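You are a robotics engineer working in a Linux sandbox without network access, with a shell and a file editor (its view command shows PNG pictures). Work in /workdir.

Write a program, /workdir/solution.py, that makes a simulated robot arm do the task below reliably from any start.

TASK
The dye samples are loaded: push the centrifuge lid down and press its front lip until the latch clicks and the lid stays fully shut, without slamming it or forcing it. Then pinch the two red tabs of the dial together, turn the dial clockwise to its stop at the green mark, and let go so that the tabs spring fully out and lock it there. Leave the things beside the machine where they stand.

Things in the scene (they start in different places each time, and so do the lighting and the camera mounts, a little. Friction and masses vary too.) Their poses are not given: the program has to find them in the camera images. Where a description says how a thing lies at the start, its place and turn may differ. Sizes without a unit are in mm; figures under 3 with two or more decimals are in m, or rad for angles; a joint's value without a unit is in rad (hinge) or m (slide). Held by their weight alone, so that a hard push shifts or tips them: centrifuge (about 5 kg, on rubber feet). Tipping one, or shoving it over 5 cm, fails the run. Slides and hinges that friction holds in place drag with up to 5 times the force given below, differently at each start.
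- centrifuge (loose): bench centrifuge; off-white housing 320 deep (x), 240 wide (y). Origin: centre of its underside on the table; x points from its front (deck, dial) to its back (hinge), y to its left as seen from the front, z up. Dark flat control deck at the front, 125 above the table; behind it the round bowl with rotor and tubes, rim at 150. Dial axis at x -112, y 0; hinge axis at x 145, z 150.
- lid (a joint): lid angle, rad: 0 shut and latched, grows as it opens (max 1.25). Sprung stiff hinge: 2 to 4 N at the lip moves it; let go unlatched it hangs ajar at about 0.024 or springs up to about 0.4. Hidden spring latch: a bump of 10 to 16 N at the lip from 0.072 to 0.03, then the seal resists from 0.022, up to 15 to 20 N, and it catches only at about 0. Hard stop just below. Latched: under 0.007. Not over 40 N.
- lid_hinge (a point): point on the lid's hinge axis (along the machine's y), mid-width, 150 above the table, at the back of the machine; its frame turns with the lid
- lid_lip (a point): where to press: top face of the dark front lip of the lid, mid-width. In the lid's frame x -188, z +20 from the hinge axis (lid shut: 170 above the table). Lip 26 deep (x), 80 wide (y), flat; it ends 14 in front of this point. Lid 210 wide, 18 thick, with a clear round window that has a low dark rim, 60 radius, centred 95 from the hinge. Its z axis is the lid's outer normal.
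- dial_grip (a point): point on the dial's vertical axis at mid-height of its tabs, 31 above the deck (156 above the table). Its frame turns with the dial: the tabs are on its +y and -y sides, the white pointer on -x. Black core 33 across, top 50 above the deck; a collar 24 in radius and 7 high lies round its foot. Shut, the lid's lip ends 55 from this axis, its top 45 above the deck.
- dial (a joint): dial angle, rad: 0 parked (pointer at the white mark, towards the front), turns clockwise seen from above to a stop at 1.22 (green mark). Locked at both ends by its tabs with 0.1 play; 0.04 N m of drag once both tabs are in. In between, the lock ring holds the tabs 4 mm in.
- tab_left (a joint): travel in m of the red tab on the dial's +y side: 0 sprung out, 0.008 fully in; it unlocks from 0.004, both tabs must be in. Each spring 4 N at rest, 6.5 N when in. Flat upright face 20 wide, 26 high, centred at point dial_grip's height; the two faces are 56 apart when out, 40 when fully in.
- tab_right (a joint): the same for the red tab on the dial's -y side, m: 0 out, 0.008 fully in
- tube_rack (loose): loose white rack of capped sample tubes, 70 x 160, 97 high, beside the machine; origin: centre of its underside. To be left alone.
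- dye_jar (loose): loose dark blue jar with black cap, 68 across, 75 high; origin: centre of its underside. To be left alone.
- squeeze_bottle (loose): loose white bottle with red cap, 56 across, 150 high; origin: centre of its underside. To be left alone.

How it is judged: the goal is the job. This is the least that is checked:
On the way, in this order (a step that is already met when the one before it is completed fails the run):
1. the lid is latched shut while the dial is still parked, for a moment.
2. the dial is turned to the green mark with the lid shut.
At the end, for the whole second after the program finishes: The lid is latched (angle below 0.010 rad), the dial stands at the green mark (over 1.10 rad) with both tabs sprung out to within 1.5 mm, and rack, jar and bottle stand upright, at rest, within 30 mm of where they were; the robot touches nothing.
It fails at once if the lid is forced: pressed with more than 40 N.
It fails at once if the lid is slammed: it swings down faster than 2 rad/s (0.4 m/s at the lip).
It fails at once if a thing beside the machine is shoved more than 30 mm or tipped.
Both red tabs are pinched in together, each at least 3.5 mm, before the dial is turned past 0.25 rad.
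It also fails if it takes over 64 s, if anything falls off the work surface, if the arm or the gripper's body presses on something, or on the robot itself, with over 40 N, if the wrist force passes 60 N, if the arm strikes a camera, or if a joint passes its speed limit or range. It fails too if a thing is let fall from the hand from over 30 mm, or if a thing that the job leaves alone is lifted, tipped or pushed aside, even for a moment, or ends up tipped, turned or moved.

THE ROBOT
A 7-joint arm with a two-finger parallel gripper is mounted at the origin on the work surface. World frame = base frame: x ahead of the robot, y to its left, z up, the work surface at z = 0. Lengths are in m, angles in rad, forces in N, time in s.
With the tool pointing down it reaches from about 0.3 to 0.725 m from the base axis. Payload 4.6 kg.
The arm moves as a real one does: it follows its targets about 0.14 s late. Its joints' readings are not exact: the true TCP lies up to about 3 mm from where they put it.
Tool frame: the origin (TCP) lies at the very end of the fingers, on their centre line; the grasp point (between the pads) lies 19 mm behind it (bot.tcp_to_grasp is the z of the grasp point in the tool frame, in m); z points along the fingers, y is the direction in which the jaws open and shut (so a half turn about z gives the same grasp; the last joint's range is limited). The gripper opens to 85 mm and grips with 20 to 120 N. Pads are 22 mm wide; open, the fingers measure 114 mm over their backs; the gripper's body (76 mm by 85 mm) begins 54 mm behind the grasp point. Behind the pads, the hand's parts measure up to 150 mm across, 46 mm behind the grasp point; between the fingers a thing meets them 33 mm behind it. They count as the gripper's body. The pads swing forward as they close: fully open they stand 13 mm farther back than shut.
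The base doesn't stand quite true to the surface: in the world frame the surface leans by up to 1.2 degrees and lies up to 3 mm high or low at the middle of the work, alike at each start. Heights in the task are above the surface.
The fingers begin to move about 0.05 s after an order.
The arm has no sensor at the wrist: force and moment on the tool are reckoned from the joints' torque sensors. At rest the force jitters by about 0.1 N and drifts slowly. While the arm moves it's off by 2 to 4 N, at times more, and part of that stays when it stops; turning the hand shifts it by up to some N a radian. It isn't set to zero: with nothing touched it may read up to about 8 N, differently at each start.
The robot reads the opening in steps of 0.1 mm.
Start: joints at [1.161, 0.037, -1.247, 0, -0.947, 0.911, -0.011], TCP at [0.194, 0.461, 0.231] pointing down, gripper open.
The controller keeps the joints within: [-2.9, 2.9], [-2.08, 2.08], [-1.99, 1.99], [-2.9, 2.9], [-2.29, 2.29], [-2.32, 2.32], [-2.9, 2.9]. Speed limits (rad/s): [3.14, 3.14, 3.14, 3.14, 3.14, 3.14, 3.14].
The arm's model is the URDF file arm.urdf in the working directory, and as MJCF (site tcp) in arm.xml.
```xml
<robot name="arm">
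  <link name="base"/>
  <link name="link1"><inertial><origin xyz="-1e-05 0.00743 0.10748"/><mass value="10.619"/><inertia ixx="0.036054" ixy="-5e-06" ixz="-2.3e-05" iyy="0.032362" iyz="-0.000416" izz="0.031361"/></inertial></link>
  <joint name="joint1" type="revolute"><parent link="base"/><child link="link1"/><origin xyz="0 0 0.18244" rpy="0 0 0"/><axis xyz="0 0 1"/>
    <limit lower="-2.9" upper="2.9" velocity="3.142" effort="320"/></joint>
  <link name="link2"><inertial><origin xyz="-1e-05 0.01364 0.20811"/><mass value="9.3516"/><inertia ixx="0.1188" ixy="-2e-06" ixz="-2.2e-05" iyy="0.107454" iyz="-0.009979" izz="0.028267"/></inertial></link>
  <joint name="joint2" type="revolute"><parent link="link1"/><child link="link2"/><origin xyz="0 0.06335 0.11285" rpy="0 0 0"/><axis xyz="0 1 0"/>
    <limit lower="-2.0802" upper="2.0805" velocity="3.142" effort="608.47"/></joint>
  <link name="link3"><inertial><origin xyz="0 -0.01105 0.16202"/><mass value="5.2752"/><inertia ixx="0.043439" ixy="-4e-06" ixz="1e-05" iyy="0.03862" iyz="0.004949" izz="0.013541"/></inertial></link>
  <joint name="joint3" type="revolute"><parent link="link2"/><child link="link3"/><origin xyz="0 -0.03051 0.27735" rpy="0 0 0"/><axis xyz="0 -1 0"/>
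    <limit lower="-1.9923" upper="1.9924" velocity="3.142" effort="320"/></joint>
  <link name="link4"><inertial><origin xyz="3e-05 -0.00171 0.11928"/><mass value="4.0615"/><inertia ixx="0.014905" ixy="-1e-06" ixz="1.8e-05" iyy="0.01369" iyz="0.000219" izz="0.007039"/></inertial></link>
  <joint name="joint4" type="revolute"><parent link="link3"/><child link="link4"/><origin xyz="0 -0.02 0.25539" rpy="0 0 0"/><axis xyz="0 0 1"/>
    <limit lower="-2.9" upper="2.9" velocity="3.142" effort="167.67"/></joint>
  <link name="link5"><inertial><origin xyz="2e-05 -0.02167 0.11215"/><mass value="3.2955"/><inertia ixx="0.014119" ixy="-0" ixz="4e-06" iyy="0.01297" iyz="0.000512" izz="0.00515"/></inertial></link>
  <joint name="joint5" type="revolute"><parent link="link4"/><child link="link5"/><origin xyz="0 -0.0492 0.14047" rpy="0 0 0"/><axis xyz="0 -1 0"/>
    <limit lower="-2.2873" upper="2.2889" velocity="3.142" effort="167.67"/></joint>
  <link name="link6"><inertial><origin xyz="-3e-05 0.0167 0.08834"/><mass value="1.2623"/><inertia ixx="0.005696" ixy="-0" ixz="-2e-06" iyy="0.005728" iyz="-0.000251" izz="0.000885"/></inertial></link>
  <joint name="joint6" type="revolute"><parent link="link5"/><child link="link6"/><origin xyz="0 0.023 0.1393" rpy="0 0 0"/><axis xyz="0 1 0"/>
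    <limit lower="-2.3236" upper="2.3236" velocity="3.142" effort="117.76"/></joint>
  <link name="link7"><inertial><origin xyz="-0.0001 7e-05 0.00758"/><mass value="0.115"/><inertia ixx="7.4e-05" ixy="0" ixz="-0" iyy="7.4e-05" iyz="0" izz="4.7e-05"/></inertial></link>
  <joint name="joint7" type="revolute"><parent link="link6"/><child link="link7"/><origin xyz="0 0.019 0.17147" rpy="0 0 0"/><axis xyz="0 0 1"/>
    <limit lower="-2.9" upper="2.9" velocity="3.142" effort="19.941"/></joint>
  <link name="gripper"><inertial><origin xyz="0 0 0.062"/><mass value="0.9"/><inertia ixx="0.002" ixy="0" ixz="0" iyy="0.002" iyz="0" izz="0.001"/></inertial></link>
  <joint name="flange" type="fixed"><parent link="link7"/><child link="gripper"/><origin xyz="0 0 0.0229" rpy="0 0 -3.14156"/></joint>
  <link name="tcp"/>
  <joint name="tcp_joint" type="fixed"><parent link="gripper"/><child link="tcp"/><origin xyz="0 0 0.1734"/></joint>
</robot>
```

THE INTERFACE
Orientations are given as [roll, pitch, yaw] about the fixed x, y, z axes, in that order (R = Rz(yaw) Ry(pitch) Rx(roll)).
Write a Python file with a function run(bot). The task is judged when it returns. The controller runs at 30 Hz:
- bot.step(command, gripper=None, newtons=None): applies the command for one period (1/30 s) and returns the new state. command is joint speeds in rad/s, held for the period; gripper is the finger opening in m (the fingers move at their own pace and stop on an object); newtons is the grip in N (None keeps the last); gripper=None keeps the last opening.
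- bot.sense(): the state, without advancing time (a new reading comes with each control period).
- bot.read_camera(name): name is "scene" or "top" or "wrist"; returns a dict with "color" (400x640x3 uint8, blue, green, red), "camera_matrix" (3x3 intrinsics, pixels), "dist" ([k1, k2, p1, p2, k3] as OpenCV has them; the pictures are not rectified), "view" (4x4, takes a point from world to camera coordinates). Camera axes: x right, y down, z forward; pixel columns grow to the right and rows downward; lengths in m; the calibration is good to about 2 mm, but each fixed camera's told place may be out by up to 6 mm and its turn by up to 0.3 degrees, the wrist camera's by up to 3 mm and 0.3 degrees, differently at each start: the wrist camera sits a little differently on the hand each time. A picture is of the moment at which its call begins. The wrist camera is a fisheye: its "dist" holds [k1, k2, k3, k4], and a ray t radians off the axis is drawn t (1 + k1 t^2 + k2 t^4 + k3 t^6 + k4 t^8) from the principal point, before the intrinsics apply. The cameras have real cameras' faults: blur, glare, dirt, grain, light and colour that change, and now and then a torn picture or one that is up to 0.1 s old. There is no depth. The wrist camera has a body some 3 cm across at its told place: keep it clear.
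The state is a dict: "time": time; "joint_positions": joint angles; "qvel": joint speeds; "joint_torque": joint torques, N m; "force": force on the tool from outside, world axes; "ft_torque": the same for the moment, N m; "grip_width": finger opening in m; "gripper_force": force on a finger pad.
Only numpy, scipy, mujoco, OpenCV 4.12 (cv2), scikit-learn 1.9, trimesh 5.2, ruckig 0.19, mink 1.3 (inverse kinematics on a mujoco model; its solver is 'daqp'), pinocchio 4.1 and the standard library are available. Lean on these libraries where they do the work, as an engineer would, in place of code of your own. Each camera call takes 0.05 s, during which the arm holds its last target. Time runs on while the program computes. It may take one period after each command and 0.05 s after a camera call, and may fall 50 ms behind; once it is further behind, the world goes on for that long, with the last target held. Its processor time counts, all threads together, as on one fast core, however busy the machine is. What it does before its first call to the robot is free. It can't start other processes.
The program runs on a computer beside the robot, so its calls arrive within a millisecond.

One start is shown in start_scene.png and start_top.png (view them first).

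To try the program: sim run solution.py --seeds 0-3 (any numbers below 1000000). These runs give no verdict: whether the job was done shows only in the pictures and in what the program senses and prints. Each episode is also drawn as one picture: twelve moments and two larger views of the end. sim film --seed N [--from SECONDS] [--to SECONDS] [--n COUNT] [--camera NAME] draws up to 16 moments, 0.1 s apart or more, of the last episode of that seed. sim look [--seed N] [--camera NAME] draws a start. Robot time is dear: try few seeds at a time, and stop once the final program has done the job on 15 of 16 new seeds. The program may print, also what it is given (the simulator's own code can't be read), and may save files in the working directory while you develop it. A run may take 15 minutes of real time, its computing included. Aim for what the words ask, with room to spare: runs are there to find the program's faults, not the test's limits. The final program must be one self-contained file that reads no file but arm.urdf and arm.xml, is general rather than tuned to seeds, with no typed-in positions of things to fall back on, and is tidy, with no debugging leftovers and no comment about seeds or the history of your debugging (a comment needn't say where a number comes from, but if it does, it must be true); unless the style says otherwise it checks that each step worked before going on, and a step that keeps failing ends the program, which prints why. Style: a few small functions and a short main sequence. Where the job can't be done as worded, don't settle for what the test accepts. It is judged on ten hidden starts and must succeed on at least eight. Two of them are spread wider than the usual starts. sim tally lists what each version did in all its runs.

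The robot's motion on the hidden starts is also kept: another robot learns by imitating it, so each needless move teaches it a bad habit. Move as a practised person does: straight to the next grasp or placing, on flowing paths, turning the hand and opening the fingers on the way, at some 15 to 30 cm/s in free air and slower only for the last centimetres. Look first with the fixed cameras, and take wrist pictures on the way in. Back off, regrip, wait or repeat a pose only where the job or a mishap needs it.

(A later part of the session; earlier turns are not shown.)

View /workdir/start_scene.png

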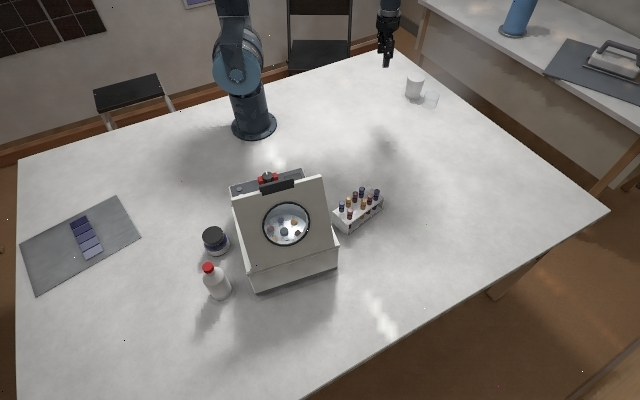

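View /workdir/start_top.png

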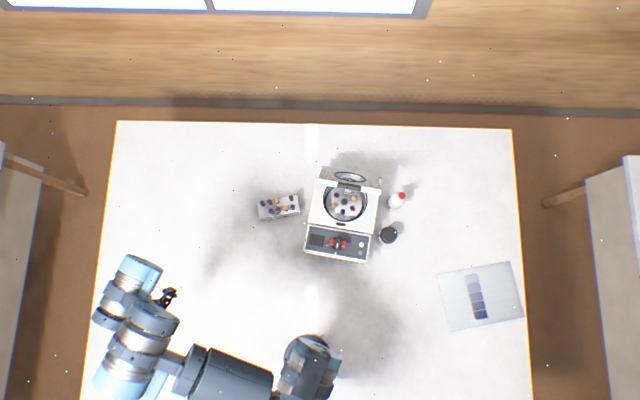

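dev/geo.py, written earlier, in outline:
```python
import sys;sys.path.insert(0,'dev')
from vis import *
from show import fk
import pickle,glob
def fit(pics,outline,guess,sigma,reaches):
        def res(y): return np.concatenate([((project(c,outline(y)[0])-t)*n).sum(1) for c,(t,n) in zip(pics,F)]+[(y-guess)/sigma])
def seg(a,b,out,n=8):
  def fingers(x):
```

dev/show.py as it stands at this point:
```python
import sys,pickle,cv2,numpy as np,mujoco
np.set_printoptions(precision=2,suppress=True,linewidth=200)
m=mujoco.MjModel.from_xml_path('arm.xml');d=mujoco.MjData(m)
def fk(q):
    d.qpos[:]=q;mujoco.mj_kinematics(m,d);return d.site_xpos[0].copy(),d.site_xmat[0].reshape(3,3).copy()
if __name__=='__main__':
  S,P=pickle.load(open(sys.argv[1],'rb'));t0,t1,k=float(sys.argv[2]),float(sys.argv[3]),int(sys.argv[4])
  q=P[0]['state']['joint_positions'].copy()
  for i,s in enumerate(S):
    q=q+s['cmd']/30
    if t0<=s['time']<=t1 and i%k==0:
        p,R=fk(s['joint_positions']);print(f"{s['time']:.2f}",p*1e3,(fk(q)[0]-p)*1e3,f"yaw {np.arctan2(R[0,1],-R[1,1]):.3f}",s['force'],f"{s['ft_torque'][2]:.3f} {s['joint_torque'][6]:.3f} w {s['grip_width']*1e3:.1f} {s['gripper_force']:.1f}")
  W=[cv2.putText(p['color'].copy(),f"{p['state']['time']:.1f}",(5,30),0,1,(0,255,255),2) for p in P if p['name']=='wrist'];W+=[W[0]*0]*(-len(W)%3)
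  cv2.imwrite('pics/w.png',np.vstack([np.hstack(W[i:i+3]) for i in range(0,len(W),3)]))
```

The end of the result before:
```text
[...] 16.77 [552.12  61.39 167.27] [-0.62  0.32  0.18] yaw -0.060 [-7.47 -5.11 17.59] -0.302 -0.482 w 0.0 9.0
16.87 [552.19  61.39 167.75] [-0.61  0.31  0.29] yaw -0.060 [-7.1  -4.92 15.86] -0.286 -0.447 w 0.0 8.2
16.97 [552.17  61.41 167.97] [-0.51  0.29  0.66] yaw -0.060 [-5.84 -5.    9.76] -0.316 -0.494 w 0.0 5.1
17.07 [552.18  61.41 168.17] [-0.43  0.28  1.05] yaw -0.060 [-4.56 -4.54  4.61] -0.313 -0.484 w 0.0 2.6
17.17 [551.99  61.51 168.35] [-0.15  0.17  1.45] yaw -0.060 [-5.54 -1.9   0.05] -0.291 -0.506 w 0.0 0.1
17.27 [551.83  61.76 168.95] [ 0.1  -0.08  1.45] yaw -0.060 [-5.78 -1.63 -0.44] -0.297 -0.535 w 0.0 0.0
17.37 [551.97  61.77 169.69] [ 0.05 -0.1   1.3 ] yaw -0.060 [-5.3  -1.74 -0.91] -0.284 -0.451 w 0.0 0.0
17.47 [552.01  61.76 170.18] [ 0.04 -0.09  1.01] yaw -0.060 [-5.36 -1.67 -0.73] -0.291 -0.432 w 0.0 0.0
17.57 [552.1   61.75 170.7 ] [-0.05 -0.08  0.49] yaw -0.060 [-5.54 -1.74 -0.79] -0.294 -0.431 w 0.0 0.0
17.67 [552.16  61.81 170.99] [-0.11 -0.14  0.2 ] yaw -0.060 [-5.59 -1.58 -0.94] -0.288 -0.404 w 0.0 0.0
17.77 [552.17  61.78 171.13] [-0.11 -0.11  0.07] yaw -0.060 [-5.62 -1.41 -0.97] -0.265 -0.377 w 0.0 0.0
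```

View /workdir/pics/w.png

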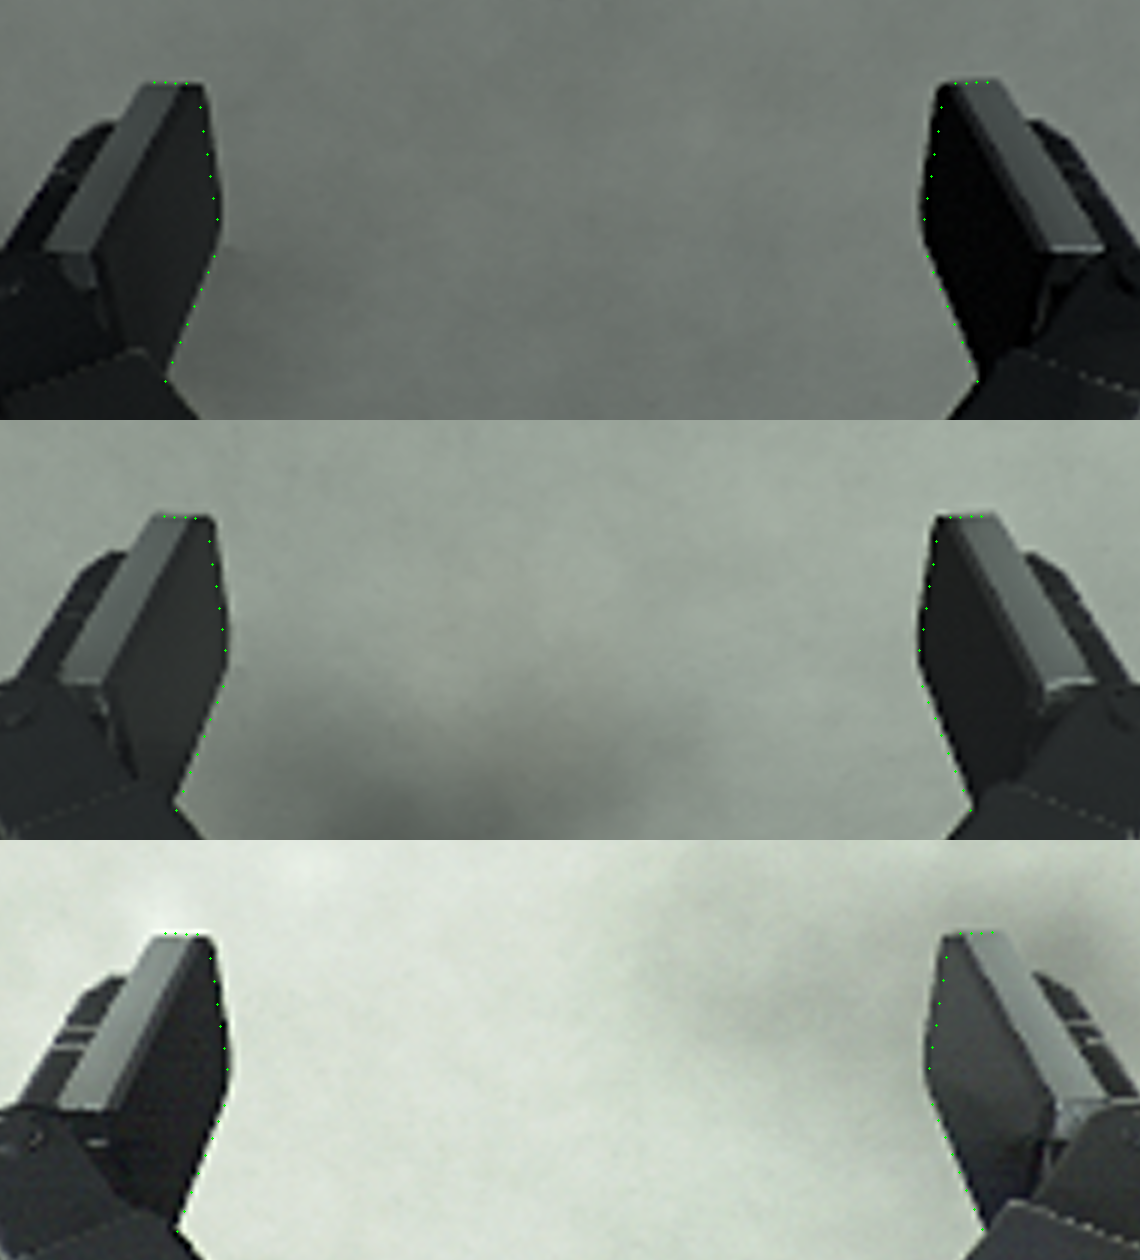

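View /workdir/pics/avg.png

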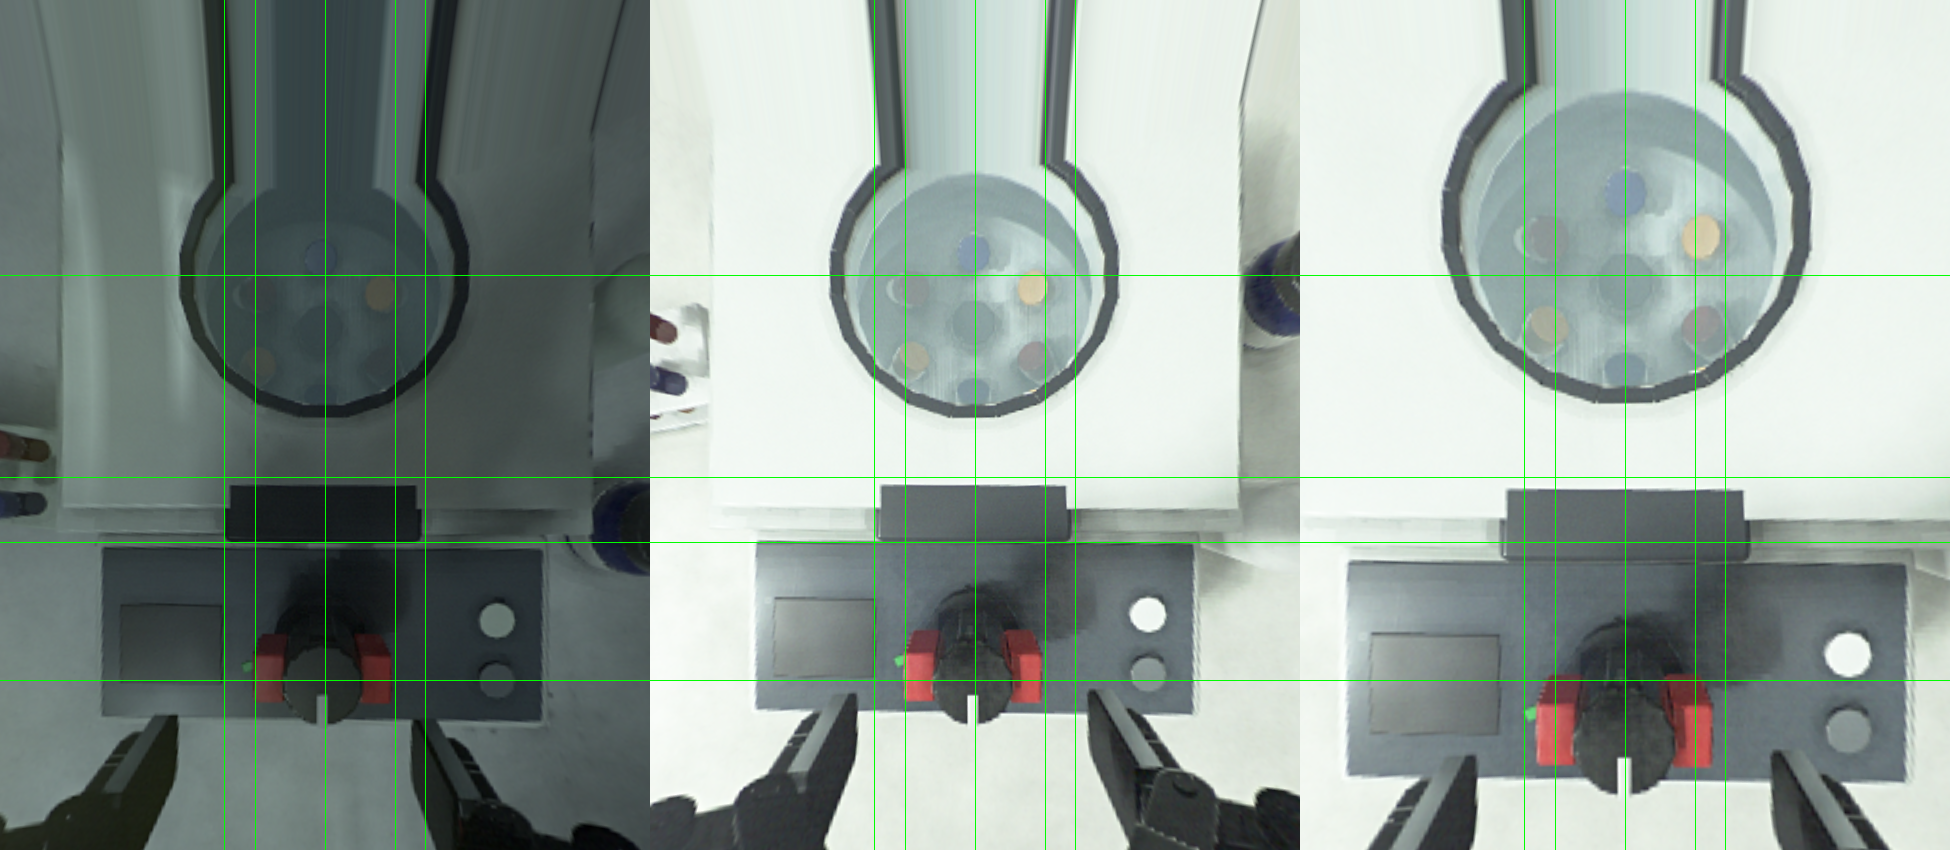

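```bash
cd /workdir; cat > dev/lidang.py <<'E'
import sys;sys.path.insert(0,'dev')
from geo import *
def deck(y): return on_machine(y,rect([-.112,0,.125],(.043,.112),(20,10)).reshape(-1,3)).reshape(2,-1,3)
yy=np.linspace(-.03,.03,12)
def row(x,y,z): return np.stack([x+0*y,y,z+0*y],1)
dark=np.vstack([u*.055+[-.095,0,.02],row(-.2,yy,.012),row(-.19,yy,.02)])
light=np.vstack([u*.066+[-.095,0,.018],row(-.188,yy*.6+np.sign(yy)*.055,.009),row(-.165,yy,.018)])
ims=[]
for f in sorted(glob.glob('data/cap*')):
    d=pickle.load(open(f,'rb'));p,s=find_deck(d['top'][0])
    p,r=fit([d['top'][0]],deck,p,np.array([.02,.02,1e-4,.1,1]),(3,2))
    A=np.arange(.3,1.3,.02);out=[]
    for n,k in (('top',1),('scene',5)):
        c=d[n][0];g=grey(c);sh=np.mgrid[-k:k+1,-k:k+1].reshape(2,-1).T[:,None];S=[]
        for a in A:
            q=np.r_[p[:4],a];i,o=[sample(g,project(c,on_lid(q,x))+sh) for x in (dark,light)]
            S.append(np.clip(o-i,-.3,.3).mean(1).max())
        out.append(np.array(S))
    T=out[0]+out[1];a=A[T.argmax()]
    print(p.round(4),[(A[o.argmax()].round(2).item(),o.max().round(2).item()) for o in out],a.round(2),T.max().round(2),T[abs(A-a)>.12].max().round(2))
    p[4]=a
    E=lambda y:np.concatenate([deck(y)[:1],on_lid(y,dark)[None]],1)
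    r=[]
    for n in ('top','scene'):
        im,uv=draw(d[n][0],p,3,E);c=(uv.mean(0)*3).astype(int);r.append(im[c[1]-160:c[1]+160,c[0]-160:c[0]+160])
    ims.append(np.hstack(r))
cv2.imwrite('pics/w.png',np.vstack([np.hstack(ims[i:i+3]) for i in range(0,12,3)]))
E
python dev/lidang.py
```

View /workdir/pics/w.png

```text
[ 0.5499  0.0067 -0.     -0.1973  0.    ] [(0.98, 0.27000001072883606), (0.8, 0.30000001192092896)] 0.98 0.57 0.39
[ 0.5572 -0.0367 -0.      0.0312  0.    ] [(1.0, 0.25999999046325684), (0.9, 0.30000001192092896)] 1.0 0.56 0.37
[ 0.5661 -0.0489  0.     -0.0333  0.    ] [(0.96, 0.23000000417232513), (0.8, 0.30000001192092896)] 0.96 0.53 0.34
[ 0.5929  0.0598 -0.     -0.048   0.    ] [(0.88, 0.23999999463558197), (0.86, 0.30000001192092896)] 0.88 0.54 0.36
[ 0.5298  0.1173 -0.      0.2568  0.    ] [(0.94, 0.25999999046325684), (0.9, 0.30000001192092896)] 0.94 0.56 0.33
[ 0.5315  0.002  -0.     -0.2925  0.    ] [(1.04, 0.1899999976158142), (0.98, 0.30000001192092896)] 1.04 0.49 0.38
[ 0.5317  0.0059 -0.     -0.2188  0.    ] [(1.02, 0.27000001072883606), (0.88, 0.30000001192092896)] 1.02 0.57 0.38
[ 0.575  -0.014  -0.     -0.1893  0.    ] [(0.82, 0.27000001072883606), (0.72, 0.30000001192092896)] 0.82 0.57 0.38
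[ 0.594   0.0325 -0.      0.703   0.    ] [(1.02, 0.23999999463558197), (1.0, 0.30000001192092896)] 1.02 0.54 0.28
[ 0.5589  0.0811 -0.      0.2612  0.    ] [(0.94, 0.23999999463558197), (0.96, 0.30000001192092896)] 0.94 0.54 0.37
[ 0.5569 -0.0335 -0.     -0.3099  0.    ] [(0.94, 0.20999999344348907), (0.62, 0.30000001192092896)] 0.94 0.51 0.35
[ 0.5584  0.0222 -0.     -0.2583  0.    ] [(0.98, 0.23000000417232513), (0.96, 0.30000001192092896)] 0.98 0.53 0.38
```

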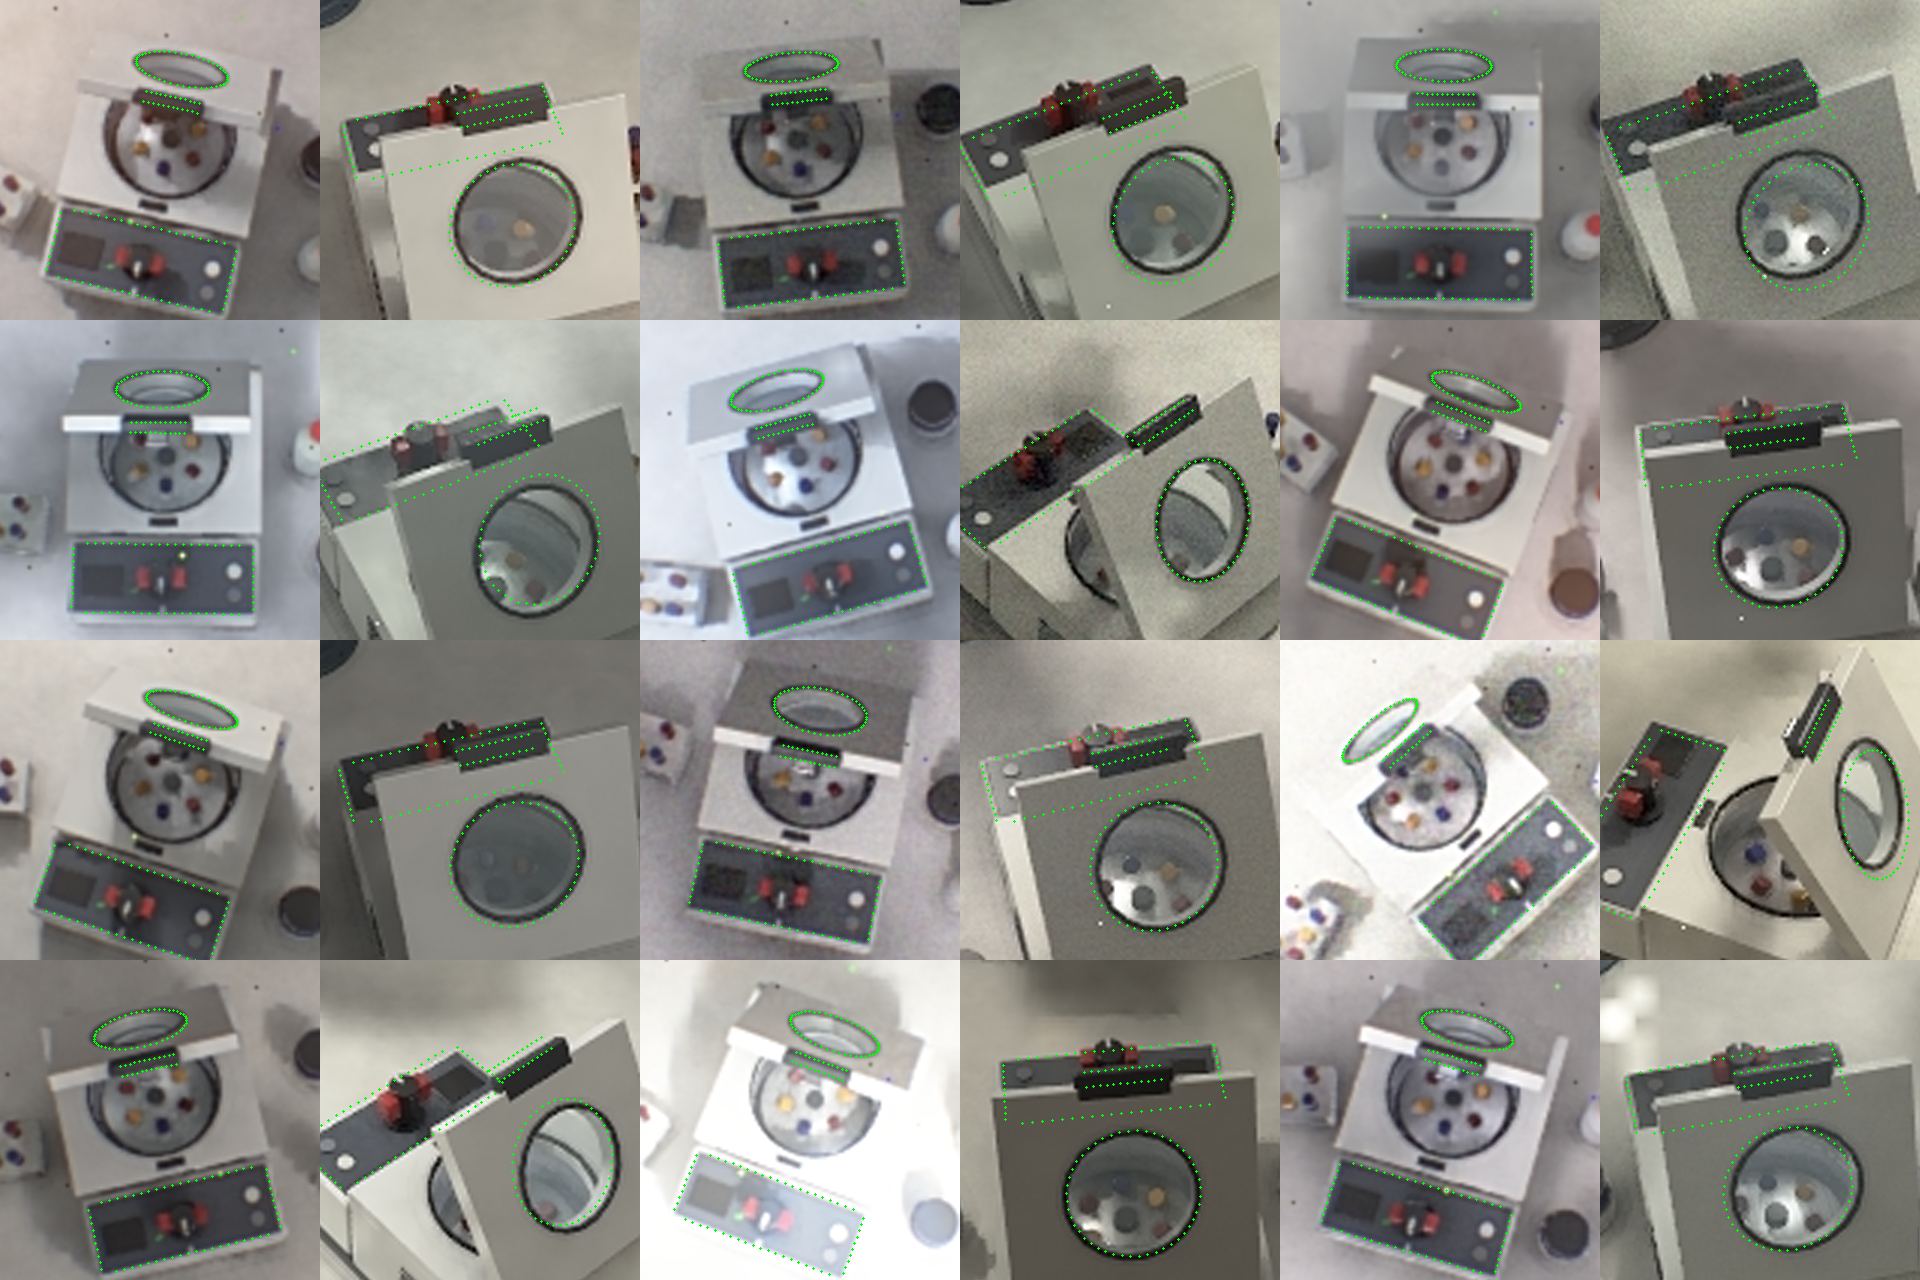

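```bash
cd /workdir; cat > solution.py <<'E'
"""Shut and latch the centrifuge's lid, then pinch its dial and turn it to the green mark.

A machine pose is [x, y, z, yaw, lid angle]. A hand pose is [x, y, z, yaw, tilt] of the TCP:
fingers down, jaws across the yaw direction, fingertips tilted forward along it.
"""
import cv2
import mink
import mujoco
import numpy as np
from scipy.interpolate import BSpline
from scipy.optimize import least_squares
from scipy.spatial.transform import Rotation

DT = 1 / 30
TRIES = 3

HINGE = np.array([0.145, 0.0, 0.150])      # machine frame
DIAL = np.array([-0.112, 0.0, 0.125])      # foot of the dial, in the middle of the deck
DECK_HALF = (0.043, 0.112)                 # half sizes of the dark deck
WINDOW = np.array([-0.095, 0.0, 0.020])    # lid frame
LIP_HEIGHT = 0.170                         # lid shut
DIAL_STOP = 1.22
PAD_HALF = 0.011

FREE_SPEED, SWING_SPEED, TOUCH_SPEED = 0.28, 0.14, 0.09
ACCELERATION = 0.6
LATCH_FORCE = 26.0                         # above the seal's 20 N, well under the 40 N limit
DIAL_OPENING, RELEASE_OPENING = 0.072, 0.063
PINCH_FORCE = 30.0
STOP_TORQUE = 0.35

CIRCLE = np.array([[np.cos(t), np.sin(t), 0] for t in np.arange(48) * np.pi / 24])


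class Failure(Exception):
    """A step did not work; the message says which."""


# ---------------------------------------------------------------- geometry

def on_machine(machine, points):
    return points @ Rotation.from_euler("z", machine[3]).as_matrix().T + machine[:3]


def on_lid(machine, points):
    return on_machine(machine, points @ Rotation.from_euler("y", machine[4]).as_matrix().T + HINGE)


def edge(start, end, bright_side, count):
    """Points along a dark thing's straight edge, and twins of them 1 mm to its bright side."""
    points = np.linspace(start, end, count + 2)[1:-1]
    return np.stack([points, points + 0.001 * np.array(bright_side)])


def mirrored(*edges):
    half = np.concatenate(edges, axis=1)
    return np.concatenate([half, half * [1, -1, 1]], axis=1)


DECK_EDGES = DIAL + mirrored(
    edge([DECK_HALF[0], 0, 0], [*DECK_HALF, 0], [1, 0, 0], 10),
    edge([-DECK_HALF[0], 0, 0], [-DECK_HALF[0], DECK_HALF[1], 0], [-1, 0, 0], 10),
    edge([-DECK_HALF[0], DECK_HALF[1], 0], [*DECK_HALF, 0], [0, 1, 0], 10))
LID_EDGES = np.concatenate([
    WINDOW + np.stack([0.058 * CIRCLE, 0.059 * CIRCLE]),
    mirrored(edge([-0.179, 0.018, 0.02], [-0.179, 0.037, 0.02], [1, 0, 0], 6),
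             edge([-0.179, 0.037, 0.02], [-0.187, 0.037, 0.02], [0, 1, 0], 5))], axis=1)
OPEN_PAD_EDGES = np.array([-0.001, 0.0427, -0.0166]) * [1, 0, 1] + mirrored(
    edge([PAD_HALF, 0.0427, 0], [PAD_HALF, 0.0492, 0], [0, 0, 1], 4),
    edge([PAD_HALF, 0.0427, 0], [-PAD_HALF, 0.0427, 0], [0, -1, 0], 6),
    edge([-PAD_HALF, 0.0427, 0], [-PAD_HALF, 0.0427, -0.03], [0, -1, 0], 8))


# ---------------------------------------------------------------- vision

def project(picture, points):
    view = picture["view"]
    local = points.reshape(1, -1, 3) @ view[:3, :3].T + view[:3, 3]
    lens = cv2.fisheye.projectPoints if len(picture["dist"]) == 4 else cv2.projectPoints
    pixels, _ = lens(local, np.zeros(3), np.zeros(3), picture["camera_matrix"], np.array(picture["dist"], float))
    return pixels.reshape(*points.shape[:-1], 2)


def sample(image, pixels):
    return cv2.remap(image, pixels.astype(np.float32), None, cv2.INTER_LINEAR, borderMode=cv2.BORDER_REPLICATE)


def grey(picture):
    return cv2.GaussianBlur(cv2.cvtColor(picture["color"], cv2.COLOR_BGR2GRAY).astype(np.float32), (0, 0), 0.7)


def fit_edges(picture, outline, guess, spread, reaches):
    """Adjust guess until outline(guess) lies on dark-to-bright edges, sought within ever fewer pixels.

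    Returns the result and the share of the outline that found its edge.
    """
    image, result, spread = grey(picture), np.array(guess, float), np.array(spread)
    for reach in reaches:
        pixels, beside = project(picture, outline(result))
        normal = (beside - pixels) / np.linalg.norm(beside - pixels, axis=1, keepdims=True)
        lines = pixels[:, None] + normal[:, None] * np.arange(-reach, reach + 0.1, 0.25)[:, None]
        rise = sample(image, lines + 0.75 * normal[:, None]) - sample(image, lines - 0.75 * normal[:, None])
        found, seen = lines[np.arange(len(lines)), rise.argmax(axis=1)], rise.max(axis=1) > 4

        def misses(x):
            return ((project(picture, outline(x)[0]) - found) * normal).sum(axis=1)[seen]

        result = least_squares(lambda x: np.r_[misses(x), (x - guess) / spread], result, x_scale=spread,
                               loss="soft_l1", f_scale=0.5, ftol=1e-3, max_nfev=10).x
    return result, np.sum(np.abs(misses(result)) < 1.2) / len(seen)


def find_deck(picture):
    """Rough machine pose: the dark rectangle with two red tabs, sought over the whole work area."""
    cell = 0.004
    x, y = np.mgrid[0.2:0.8:cell, -0.45:0.45:cell]
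    plan = sample(picture["color"], project(picture, np.dstack([x, y, np.full_like(x, DIAL[2])])))
    plan = np.log(plan.astype(np.float32) + 10)
    light, red = plan.mean(axis=2), plan[..., 2] - plan[..., 1]
    dx, dy = np.mgrid[-33:34, -33:34] * cell
    matches = []
    for yaw in np.arange(-1.3, 1.31, 0.05):
        along, across = abs(np.cos(yaw) * dx + np.sin(yaw) * dy), abs(np.cos(yaw) * dy - np.sin(yaw) * dx)
        outside = np.maximum(along - DECK_HALF[0], across - DECK_HALF[1])
        deck, frame, tabs = (mask / mask.sum() for mask in (
            abs(outside + 0.005) < 0.005, abs(outside - 0.004) < 0.004,
            (along < 0.012) & (abs(across - 0.022) < 0.008)))
        score = cv2.filter2D(light, -1, frame - deck) + cv2.filter2D(red, -1, tabs - deck)
        matches.append((score.max(), x.flat[score.argmax()], y.flat[score.argmax()], yaw))
    _, x, y, yaw = max(matches)
    return np.array([x - DIAL[0] * np.cos(yaw), y - DIAL[0] * np.sin(yaw), 0, yaw, 0])


def match_lid(picture, candidates):
    """The machine pose whose window rim and lip are darkest against the lid, and that contrast."""
    row = np.outer(np.linspace(-0.03, 0.03, 12), [0, 1, 0])
    dark = np.vstack([WINDOW + 0.055 * CIRCLE, row + [-0.2, 0, 0.012], row + [-0.19, 0, 0.02]])
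    bright = np.vstack([WINDOW + 0.066 * CIRCLE, 0.6 * row + 0.055 * np.sign(row) + [-0.188, 0, 0.009],
                        row + [-0.165, 0, 0.018]])
    points = np.array([on_lid(machine, np.vstack([dark, bright])) for machine in candidates])
    on_dark, on_bright = np.hsplit(np.log(sample(grey(picture), project(picture, points)) + 10), 2)
    contrast = np.tanh(2 * (on_bright - on_dark)).mean(axis=1)
    return candidates[contrast.argmax()], contrast.max()


def locate_machine(bot):
    """Machine pose and lid angle from above, with the place averaged with the scene camera's."""
    for _ in range(TRIES):
        top, scene = bot.read_camera("top"), bot.read_camera("scene")
        machine, share = fit_edges(top, lambda m: on_machine(m, DECK_EDGES), find_deck(top),
                                   [0.02, 0.02, 1e-4, 0.1, 1], (3, 2))
        machine, contrast = match_lid(top, [np.r_[machine[:4], angle] for angle in np.arange(0.3, 1.27, 0.01)])
        shifts = np.mgrid[-0.02:0.021:0.002, -0.02:0.021:0.002].reshape(2, -1).T
        second, second_contrast = match_lid(scene, [machine + [dx, dy, 0, 0, 0] for dx, dy in shifts])
        print("fixed", machine, share, contrast, second, second_contrast)  # DEV
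        if share > 0.7 and contrast > 0.15:
            return (machine + second) / 2 if second_contrast > 0.4 else machine
    raise Failure("the top camera does not show the centrifuge with its lid open")


def wrist_camera_error(arm):
    """Where the wrist camera sees the open fingers, less where they are, in the tool frame."""
    for _ in range(TRIES):
        picture = arm.bot.read_camera("wrist")
        picture["view"] = picture["view"] @ arm.tcp()
        error, share = fit_edges(picture, lambda e: OPEN_PAD_EDGES + e, np.zeros(3), [0.003] * 3, (7, 3, 2))
        print("hand", error, share)  # DEV
        if share > 0.7:
            return error
    print("The fingers are not clear in the wrist camera; using its told place.")
    return np.zeros(3)


def locate_shut_lid(arm, machine, camera_error):
    """Machine pose from a close wrist picture, taken while the fingertips hold the lid down."""
    guess = np.r_[machine[:2], arm.tcp()[2, 3] - LIP_HEIGHT, machine[3], 0]
    shift = arm.tcp()[:3, :3] @ camera_error
    for _ in range(TRIES):
        picture = arm.bot.read_camera("wrist")
        nearby = np.mgrid[-0.018:0.019:0.003, -0.018:0.019:0.003].reshape(2, -1).T
        rough, _ = match_lid(picture, [guess + [dx, dy, 0, 0, 0] for dx, dy in nearby])
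        machine, share = fit_edges(picture, lambda m: on_lid(m, LID_EDGES) + shift, rough,
                                   [0.01, 0.01, 0.005, 0.02, 0.002], (7, 3, 2))
        print("wrist", guess, machine, share)  # DEV
        if share > 0.7:
            return machine
    raise Failure("the wrist camera does not show the lid lying shut under the fingers")


# ---------------------------------------------------------------- motion

class Arm:
    """Streams hand poses to the robot as joint speeds."""

    def __init__(self, bot):
        model = mujoco.MjModel.from_xml_path("arm.xml")
        self.bot, self.state = bot, bot.sense()
        joints = self.state["joint_positions"]
        self.target, self.measured = mink.Configuration(model, joints), mink.Configuration(model, joints)
        self.hand = mink.FrameTask("tcp", "site", 1.0, 0.3, lm_damping=1e-3)
        self.posture = mink.PostureTask(model, 0.002 * np.array([0, 1, 1, 3, 1, 1, 0]), gain=0.02)
        self.posture.set_target(joints)
        self.limits = [mink.ConfigurationLimit(model),
                       mink.VelocityLimit(model, {f"joint{i}": 1.2 for i in range(1, 8)})]
        tcp = self.tcp()
        self.pose, self.speed = np.r_[tcp[:3, 3], self.yaw(), np.arcsin(tcp[2, 0])], 0.0

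    def tcp(self):
        self.measured.update(self.state["joint_positions"])
        return self.measured.get_transform_frame_to_world("tcp", "site").as_matrix()

    def yaw(self):
        jaws = self.tcp()[:2, 1]
        return np.arctan2(jaws[0], -jaws[1])

    def load(self):
        """Force on both pads together; unlike the wrist force it has no bias."""
        return 2 * self.state["gripper_force"]

    def step(self, pose, **grip):
        turn = mink.SO3.from_rpy_radians(np.pi, -pose[4], pose[3])
        self.hand.set_target(mink.SE3.from_rotation_and_translation(turn, pose[:3]))
        before = self.target.q
        for _ in range(2):
            velocity = mink.solve_ik(self.target, [self.hand, self.posture], DT, "daqp", limits=self.limits)
            self.target.integrate_inplace(velocity, DT)
        if np.linalg.norm(self.hand.compute_error(self.target)[:3]) > 0.01:
            raise Failure("the path leaves the arm's reach")
        self.pose, self.speed = pose, np.linalg.norm(pose[:3] - self.pose[:3]) / DT
        self.state = self.bot.step((self.target.q - before) / DT, **grip)

    def glide(self, waypoints, end_speed=0.0, **grip):
        """Follow a smooth curve guided by (hand pose, speed) pairs, ending on the last pose."""
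        control = np.array([np.r_[pose, speed] for pose, speed in [(self.pose, waypoints[0][1]), *waypoints]])
        degree = min(2, len(waypoints))
        knots = np.r_[[0] * degree, np.linspace(0, 1, len(control) - degree + 1), [1] * degree]
        curve = BSpline(knots, control, degree)(np.linspace(0, 1, 300))
        length = np.r_[0, np.cumsum(np.linalg.norm(np.diff(curve[:, :3], axis=0), axis=1))]
        heading = np.gradient(curve[:, :3], length, axis=0)
        bend = np.linalg.norm(np.gradient(heading, length, axis=0), axis=1) + 1e-6
        cap = np.r_[self.speed ** 2, np.minimum(curve[:, 5] ** 2, ACCELERATION / bend)[1:-1], end_speed ** 2]
        speed = np.sqrt((cap + 2 * ACCELERATION * abs(length[:, None] - length)).min(axis=1))
        times = np.r_[0, np.cumsum(2 * np.diff(length) / (speed[1:] + speed[:-1]))]
        force = self.state["force"]
        for t in np.linspace(0, times[-1], int(times[-1] / DT) + 2)[1:]:
            self.step(np.array([np.interp(t, times, column) for column in curve.T[:5]]), **grip)
            if np.linalg.norm(self.state["force"] - force) > 30 or self.load() > 30:
                raise Failure("the hand ran into something")

    def settle(self, steps):
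        for _ in range(steps):
            self.step(self.pose)

    def give_way(self, zero, turn=0.0, **grip):
        """One step, turning clockwise by turn and yielding to sideways force beyond the sensor's error."""
        force = (self.state["force"] - zero)[:2]
        shift = 0.0004 * DT * force * max(0.0, 1 - 3.0 / (np.linalg.norm(force) + 1e-9))
        self.step(self.pose + [*shift, 0, -turn, 0], **grip)


# ---------------------------------------------------------------- the job

def on_lip(machine, angle):
    """Hand pose that holds the lid at angle: the front edge of the shut fingertips on its lip."""
    tilt = 0.25 * angle
    contact = on_lid(np.r_[machine[:4], angle], np.array([-0.198 + 0.010 * min(angle, 1), 0, 0.020]))
    to_tcp = Rotation.from_euler("yz", [-tilt, machine[3]]).apply([PAD_HALF, 0, 0])
    return np.r_[contact + to_tcp, machine[3], tilt]


def swing_lid(arm, machine):
    """Reach over the open lid, hook the fingertips behind its lip and bring it down to the latch."""
    hook = on_lip(machine, machine[4] + 0.2)
    homeward = (arm.pose - hook) / np.linalg.norm((arm.pose - hook)[:2])
    crest = hook + 0.17 * homeward
    crest[2] = hook[2] + 0.07
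    swing = [(on_lip(machine, angle), TOUCH_SPEED if angle > machine[4] - 0.2 else SWING_SPEED)
             for angle in np.linspace(machine[4] + 0.1, 0.1, 11)]
    arm.glide([(crest, FREE_SPEED), (hook + [0, 0, 0.05, 0, 0], FREE_SPEED), (hook, SWING_SPEED), *swing],
              end_speed=0.02, gripper=0.0, newtons=60)
    if arm.load() < 0.5:
        raise Failure("the fingertips missed the lid")


def press_lip(arm, machine, angle):
    """Press on through latch and seal, ever slower as the force grows; returns the angle aimed at."""
    zero = arm.state["force"][2] - arm.load()
    while (force := max(arm.load(), arm.state["force"][2] - zero - 4)) < LATCH_FORCE:
        angle -= 0.003 * (LATCH_FORCE + 6 - force) * DT
        if angle < -0.1:
            raise Failure("the lid gives no resistance where it should be shut")
        arm.step(on_lip(machine, angle))
    return angle


def lid_stays_down(arm):
    """Ease off the lip: a latched lid stays behind, an unlatched one follows the fingertips up."""
    pressed = arm.tcp()[2, 3]
    while arm.tcp()[2, 3] < pressed + 0.0055:
        arm.step(arm.pose + [0, 0, 0.025 * DT, 0, 0])
        if arm.load() < 0.5:
            print("release", arm.tcp()[2, 3] - pressed)  # DEV
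            return True
    return False


def latch_lid(arm, machine, camera_error):
    """Latch the lid; returns the machine's pose as seen from close by, its height as felt."""
    angle = 0.1
    for _ in range(TRIES):
        angle = press_lip(arm, machine, angle)
        seen = locate_shut_lid(arm, machine, camera_error)
        pressed = arm.pose[2]
        if lid_stays_down(arm):
            return np.r_[seen[:2], arm.tcp()[2, 3] - LIP_HEIGHT, seen[3], 0]
        angle += (arm.pose[2] - pressed) / 0.19
    raise Failure("the lid does not stay latched")


def reach_dial(arm, machine):
    """Arc from the lip to the dial, opening the fingers so that they come down beside the tabs."""
    grasp = np.r_[on_machine(machine, DIAL + [0, 0, 0.020]), machine[3], 0]
    rise = np.array([0, 0, 0.022, 0, 0])
    arm.glide([(arm.pose + rise, SWING_SPEED), (grasp + 2.3 * rise, SWING_SPEED), (grasp, TOUCH_SPEED)],
              gripper=DIAL_OPENING, newtons=PINCH_FORCE)
    arm.settle(4)


def pinch_tabs(arm, zero):
    """Close on the tabs, letting them centre the hand; True if both are in."""
    for width in np.arange(arm.state["grip_width"], 0.022, -0.002):
        arm.give_way(zero, gripper=width if width > 0.036 else 0.0)
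    print("pinch", arm.state["grip_width"], arm.load())  # DEV
    return 0.036 < arm.state["grip_width"] < 0.043


def turn_dial(arm, machine, zero):
    """Turn clockwise, slowly for the last part; True if the stop is felt where it belongs."""
    rate, free_torque = 0.0, arm.state["ft_torque"][2]
    while (left := DIAL_STOP - (machine[3] - arm.pose[3])) > -0.2:
        rate = min(rate + 4 * DT, np.clip(4 * left, 0.2, 1.1))
        arm.give_way(zero, rate * DT)
        torque = arm.state["ft_torque"][2]
        if left > 0.2:
            free_torque += 0.2 * (torque - free_torque)
        if torque - free_torque > STOP_TORQUE or np.linalg.norm(arm.state["force"] - zero) > 35:
            break
    print("turned", machine[3] - arm.yaw(), left)  # DEV
    return machine[3] - arm.yaw() > DIAL_STOP - 0.06


def release_tabs(arm):
    """Open gently; True if both tabs push on the pads past where the lock ring would hold them."""
    followed = False
    for width in np.r_[np.arange(0.038, RELEASE_OPENING, 0.0015), [RELEASE_OPENING] * 4]:
        arm.step(arm.pose, gripper=width)
        followed |= arm.state["grip_width"] > 0.053 and arm.load() > 6
    return followed


def lock_dial(arm, machine):
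    for _ in range(TRIES):
        zero = arm.state["force"]
        at_stop = pinch_tabs(arm, zero) and turn_dial(arm, machine, zero)
        if release_tabs(arm) and at_stop:
            return
    raise Failure("the dial does not lock at the green mark")


def run(bot):
    arm = Arm(bot)
    try:
        machine = locate_machine(bot)
        camera_error = wrist_camera_error(arm)
        swing_lid(arm, machine)
        machine = latch_lid(arm, machine, camera_error)
        reach_dial(arm, machine)
        lock_dial(arm, machine)
        arm.glide([(arm.pose + [0, 0, 0.06, 0, 0], SWING_SPEED)])
        arm.settle(4)
        print("The lid is latched and the dial is locked at the green mark.")
    except Failure as failure:
        print(f"Stopped: {failure}.")
E
cat > dev/off.py <<'E'
import sys;sys.path[:0]=['.','dev']
import solution as S,pickle,glob,numpy as np,time
np.set_printoptions(precision=4,suppress=True,linewidth=200)
class B:
    def __init__(s,d): s.d=d;s.st=dict(d['s']);s.Q=[]
    def sense(s): return s.st
    def read_camera(s,n): return dict(s.d[n][0])
    def step(s,c,**k):
        s.st=dict(s.st,joint_positions=s.st['joint_positions']+c/30,gripper_force=1);s.Q.append((s.st['joint_positions'],c));return s.st
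from show import fk
def path(d,m):
    b=B(d);a=S.Arm(b)
    try:S.swing_lid(a,m)
    except S.Failure as e: print(e)
    n=len(b.Q);P=[fk(q) for q,_ in b.Q];cl=[]
    Rm=S.Rotation.from_euler('yz',[m[4],m[3]]).as_matrix();o=S.on_machine(m,S.HINGE)
    for p,R in P:
        pts=np.array([[x,y,z] for x in(-.011,.011) for y,z in((-.008,0),(.008,0),(.02,-.03),(-.02,-.03),(-.065,-.065),(.065,-.065))])@R.T+p
        l=(pts-o)@Rm;cl.append(np.linalg.norm(l-np.clip(l,[-.202,-.105,0],[0,.105,.02]),axis=1).min())
    cl=np.array(cl);l=(np.array([p for p,_ in P])-o)@Rm;k=np.argmax((l[:,0]>-.2)&(l[:,2]>0)&(abs(l[:,1])<.02))
    v=np.linalg.norm(np.diff([p for p,_ in P],axis=0),axis=1)*30
    print(m,'T',round(n/30,2),'clear',cl[:k].min().round(3),'vmin',v[10:-8].min().round(3),'qd',np.abs([c for _,c in b.Q]).max(0).round(1),'q',b.Q[-1][0].round(2))
for f in sorted(glob.glob('data/cap*')):
    d=pickle.load(open(f,'rb'));b=B(d);a=S.Arm(b);m=S.locate_machine(b);S.wrist_camera_error(a);path(d,m)
for m in ([.63,0,0,0,1.2],[.63,.15,0,.3,1.2],[.63,-.15,0,-.7,1.2],[.48,.15,0,-.8,1.2],[.48,.15,0,.8,.6],[.5,-.15,0,.8,1.25],[.66,0,0,0,1.25]):path(d,np.array(m))
for f in sorted(glob.glob('data/log*'))[:2]:
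    St,P=pickle.load(open(f,'rb'));b=B({'s':P[0]['state'],'top':P[:1],'scene':P[1:2],'wrist':P[2:3]});a=S.Arm(b);m=S.locate_machine(b);e=S.wrist_camera_error(a)
    b.d['wrist']=P[-4:];a.state=P[-4]['state'];t=time.process_time();S.locate_shut_lid(a,m,e);print(time.process_time()-t)
E
python dev/off.py
```

```text
fixed [ 0.55  0.01 -0.   -0.19  0.97] 0.8166666666666667 0.6762336 [ 0.55  0.01 -0.   -0.19  0.97] 0.8945731
hand [ 0. -0. -0.] 0.9722222222222222
[ 0.55  0.01 -0.   -0.19  0.97] T 4.93 clear 0.053 vmin 0.072 qd [0.6 0.4 0.5 0.1 0.3 0.4 0.3] q [ 0.03  0.04 -1.33 -0.01 -0.92  0.82  0.22]
fixed [ 0.56 -0.04 -0.    0.04  0.99] 1.0 0.6476289 [ 0.55 -0.03 -0.    0.04  0.99] 0.90331435
hand [-0. -0.  0.] 0.9166666666666666
[ 0.55 -0.03 -0.    0.04  0.99] T 5.03 clear 0.052 vmin 0.071 qd [0.6 0.4 0.5 0.  0.3 0.4 0.1] q [-0.08  0.05 -1.33  0.   -0.92  0.82 -0.12]
fixed [ 0.57 -0.05  0.   -0.04  0.95] 0.9833333333333333 0.5436233 [ 0.55 -0.05  0.   -0.04  0.95] 0.82918876
hand [-0.  0. -0.] 0.8888888888888888
[ 0.56 -0.05  0.   -0.04  0.95] T 5.03 clear 0.054 vmin 0.073 qd [0.6 0.4 0.5 0.  0.3 0.4 0.2] q [-0.1   0.08 -1.3   0.   -0.9   0.84 -0.07]
fixed [ 0.59  0.06 -0.   -0.05  0.91] 1.0 0.5835016 [ 0.6   0.05 -0.   -0.05  0.91] 0.73525685
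hand [-0. -0. -0.] 0.9166666666666666
[ 0.6   0.05 -0.   -0.05  0.91] T 4.8 clear 0.055 vmin 0.075 qd [0.6 0.4 0.5 0.1 0.3 0.4 0.2] q [ 0.09  0.19 -1.19 -0.   -0.84  0.89  0.14]
fixed [ 0.53  0.12 -0.    0.26  0.94] 1.0 0.6115417 [ 0.53  0.12 -0.    0.26  0.94] 0.86316967
hand [0. 0. 0.] 0.9722222222222222
[ 0.53  0.12 -0.    0.26  0.94] T 4.47 clear 0.054 vmin 0.075 qd [0.5 0.3 0.4 0.  0.2 0.4 0.1] q [ 0.2   0.01 -1.36  0.   -0.93  0.81 -0.06]
fixed [ 0.53  0.   -0.   -0.29  1.05] 0.9333333333333333 0.4001834 [ 0.53  0.01 -0.   -0.29  1.05] 0.8301208
hand [ 0. -0.  0.] 0.9722222222222222
[ 0.53  0.   -0.   -0.29  1.05] T 5.03 clear 0.05 vmin 0.07 qd [0.6 0.4 0.5 0.1 0.3 0.4 0.3] q [ 0.03 -0.02 -1.38 -0.01 -0.95  0.8   0.32]
fixed [ 0.53  0.01 -0.   -0.23  1.01] 0.95 0.643548 [ 0.53  0.01 -0.   -0.23  1.01] 0.8662619
hand [ 0. -0. -0.] 0.9166666666666666
[ 0.53  0.01 -0.   -0.23  1.01] T 4.9 clear 0.051 vmin 0.072 qd [0.6 0.4 0.5 0.1 0.3 0.4 0.3] q [ 0.03 -0.02 -1.39 -0.01 -0.95  0.8   0.26]
fixed [ 0.58 -0.01 -0.   -0.19  0.84] 0.9666666666666667 0.647518 [ 0.58 -0.01 -0.   -0.19  0.84] 0.8058767
hand [ 0.  0. -0.] 0.8888888888888888
[ 0.58 -0.01 -0.   -0.19  0.84] T 4.77 clear 0.057 vmin 0.077 qd [0.6 0.4 0.5 0.1 0.3 0.4 0.3] q [-0.01  0.12 -1.26 -0.   -0.88  0.86  0.17]
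fixed [ 0.59  0.03 -0.    0.7   1.  ] 1.0 0.5657601 [ 0.58  0.03 -0.    0.7   1.  ] 0.86904883
hand [ 0.  0. -0.] 0.9444444444444444
[ 0.59  0.03 -0.    0.7   1.  ] T 4.7 clear 0.052 vmin 0.071 qd [0.6 0.4 0.5 0.1 0.3 0.4 0.4] q [-0.01  0.19 -1.19  0.02 -0.84  0.9  -0.71]
fixed [0.56 0.08 0.   0.24 0.96] 0.85 0.48013136 [0.57 0.08 0.   0.24 0.96] 0.84139264
hand [ 0. -0. -0.] 0.9166666666666666
[0.56 0.08 0.   0.24 0.96] T 4.7 clear 0.053 vmin 0.073 qd [0.6 0.4 0.5 0.  0.3 0.4 0.1] q [ 0.12  0.1  -1.28  0.   -0.89  0.85 -0.12]
fixed [ 0.56 -0.03 -0.   -0.32  0.93] 1.0 0.4246852 [ 0.56 -0.03 -0.   -0.32  0.93] 0.9013454
hand [-0.  0.  0.] 0.9722222222222222
[ 0.56 -0.03 -0.   -0.32  0.93] T 5.0 clear 0.055 vmin 0.074 qd [0.6 0.4 0.5 0.1 0.3 0.4 0.3] q [-0.05  0.07 -1.31 -0.01 -0.91  0.83  0.27]
fixed [ 0.56  0.02 -0.   -0.26  1.01] 1.0 0.5355329 [ 0.56  0.03 -0.   -0.26  1.01] 0.79126275
hand [-0. -0.  0.] 0.9722222222222222
[ 0.56  0.03 -0.   -0.26  1.01] T 4.93 clear 0.051 vmin 0.072 qd [0.6 0.4 0.5 0.1 0.3 0.4 0.3] q [ 0.07  0.08 -1.3  -0.01 -0.9   0.84  0.32]
[0.63 0.   0.   0.   1.2 ] T 5.53 clear 0.045 vmin 0.065 qd [0.6 0.6 0.6 0.1 0.5 0.5 0.2] q [-0.01  0.29 -1.09  0.   -0.79  0.94 -0.01]
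[0.63 0.15 0.   0.3  1.2 ] T 5.17 clear 0.045 vmin 0.065 qd [0.5 0.6 0.7 0.  0.5 0.6 0.2] q [ 0.22  0.35 -1.03  0.   -0.76  0.98 -0.08]
[ 0.63 -0.15  0.   -0.7   1.2 ] T 6.03 clear 0.044 vmin 0.066 qd [0.6 0.8 0.8 0.2 0.6 0.6 0.4] q [-0.21  0.37 -1.01 -0.01 -0.75  0.99  0.49]
[ 0.48  0.15  0.   -0.8   1.2 ] T 4.93 clear 0.044 vmin 0.065 qd [0.5 0.4 0.4 0.3 0.3 0.3 0.6] q [ 0.38 -0.02 -1.39 -0.02 -0.95  0.81  1.18]
[0.48 0.15 0.   0.8  0.6 ] T 3.53 clear 0.075 vmin 0.087 qd [0.6 0.3 0.4 0.1 0.1 0.3 0.4] q [ 0.24 -0.09 -1.45  0.01 -0.99  0.78 -0.56]
[ 0.5  -0.15  0.    0.8   1.25] T 5.3 clear 0.043 vmin 0.062 qd [0.8 0.4 0.4 0.2 0.3 0.3 0.5] q [-0.39  0.03 -1.34  0.02 -0.92  0.84 -1.19]
[0.66 0.   0.   0.   1.25] T 5.7 clear 0.044 vmin 0.063 qd [0.6 0.8 0.9 0.1 0.7 0.7 0.2] q [-0.01  0.39 -0.99  0.   -0.74  1.   -0.01]
fixed [ 0.59  0.06 -0.   -0.05  0.91] 1.0 0.5835016 [ 0.6   0.05 -0.   -0.05  0.91] 0.7357072
hand [-0. -0. -0.] 0.9166666666666666
wrist [ 0.6   0.05 -0.   -0.05  0.  ] [ 0.6   0.05 -0.   -0.05 -0.  ] 1.0
0.13740689100000125
fixed [ 0.57 -0.05  0.   -0.04  0.95] 0.9833333333333333 0.5436233 [ 0.55 -0.05  0.   -0.04  0.95] 0.8206653
hand [-0.  0. -0.] 0.9722222222222222
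wrist [ 0.56 -0.05 -0.   -0.04  0.  ] [ 0.56 -0.05 -0.   -0.03 -0.  ] 1.0
0.11907438500000112
```

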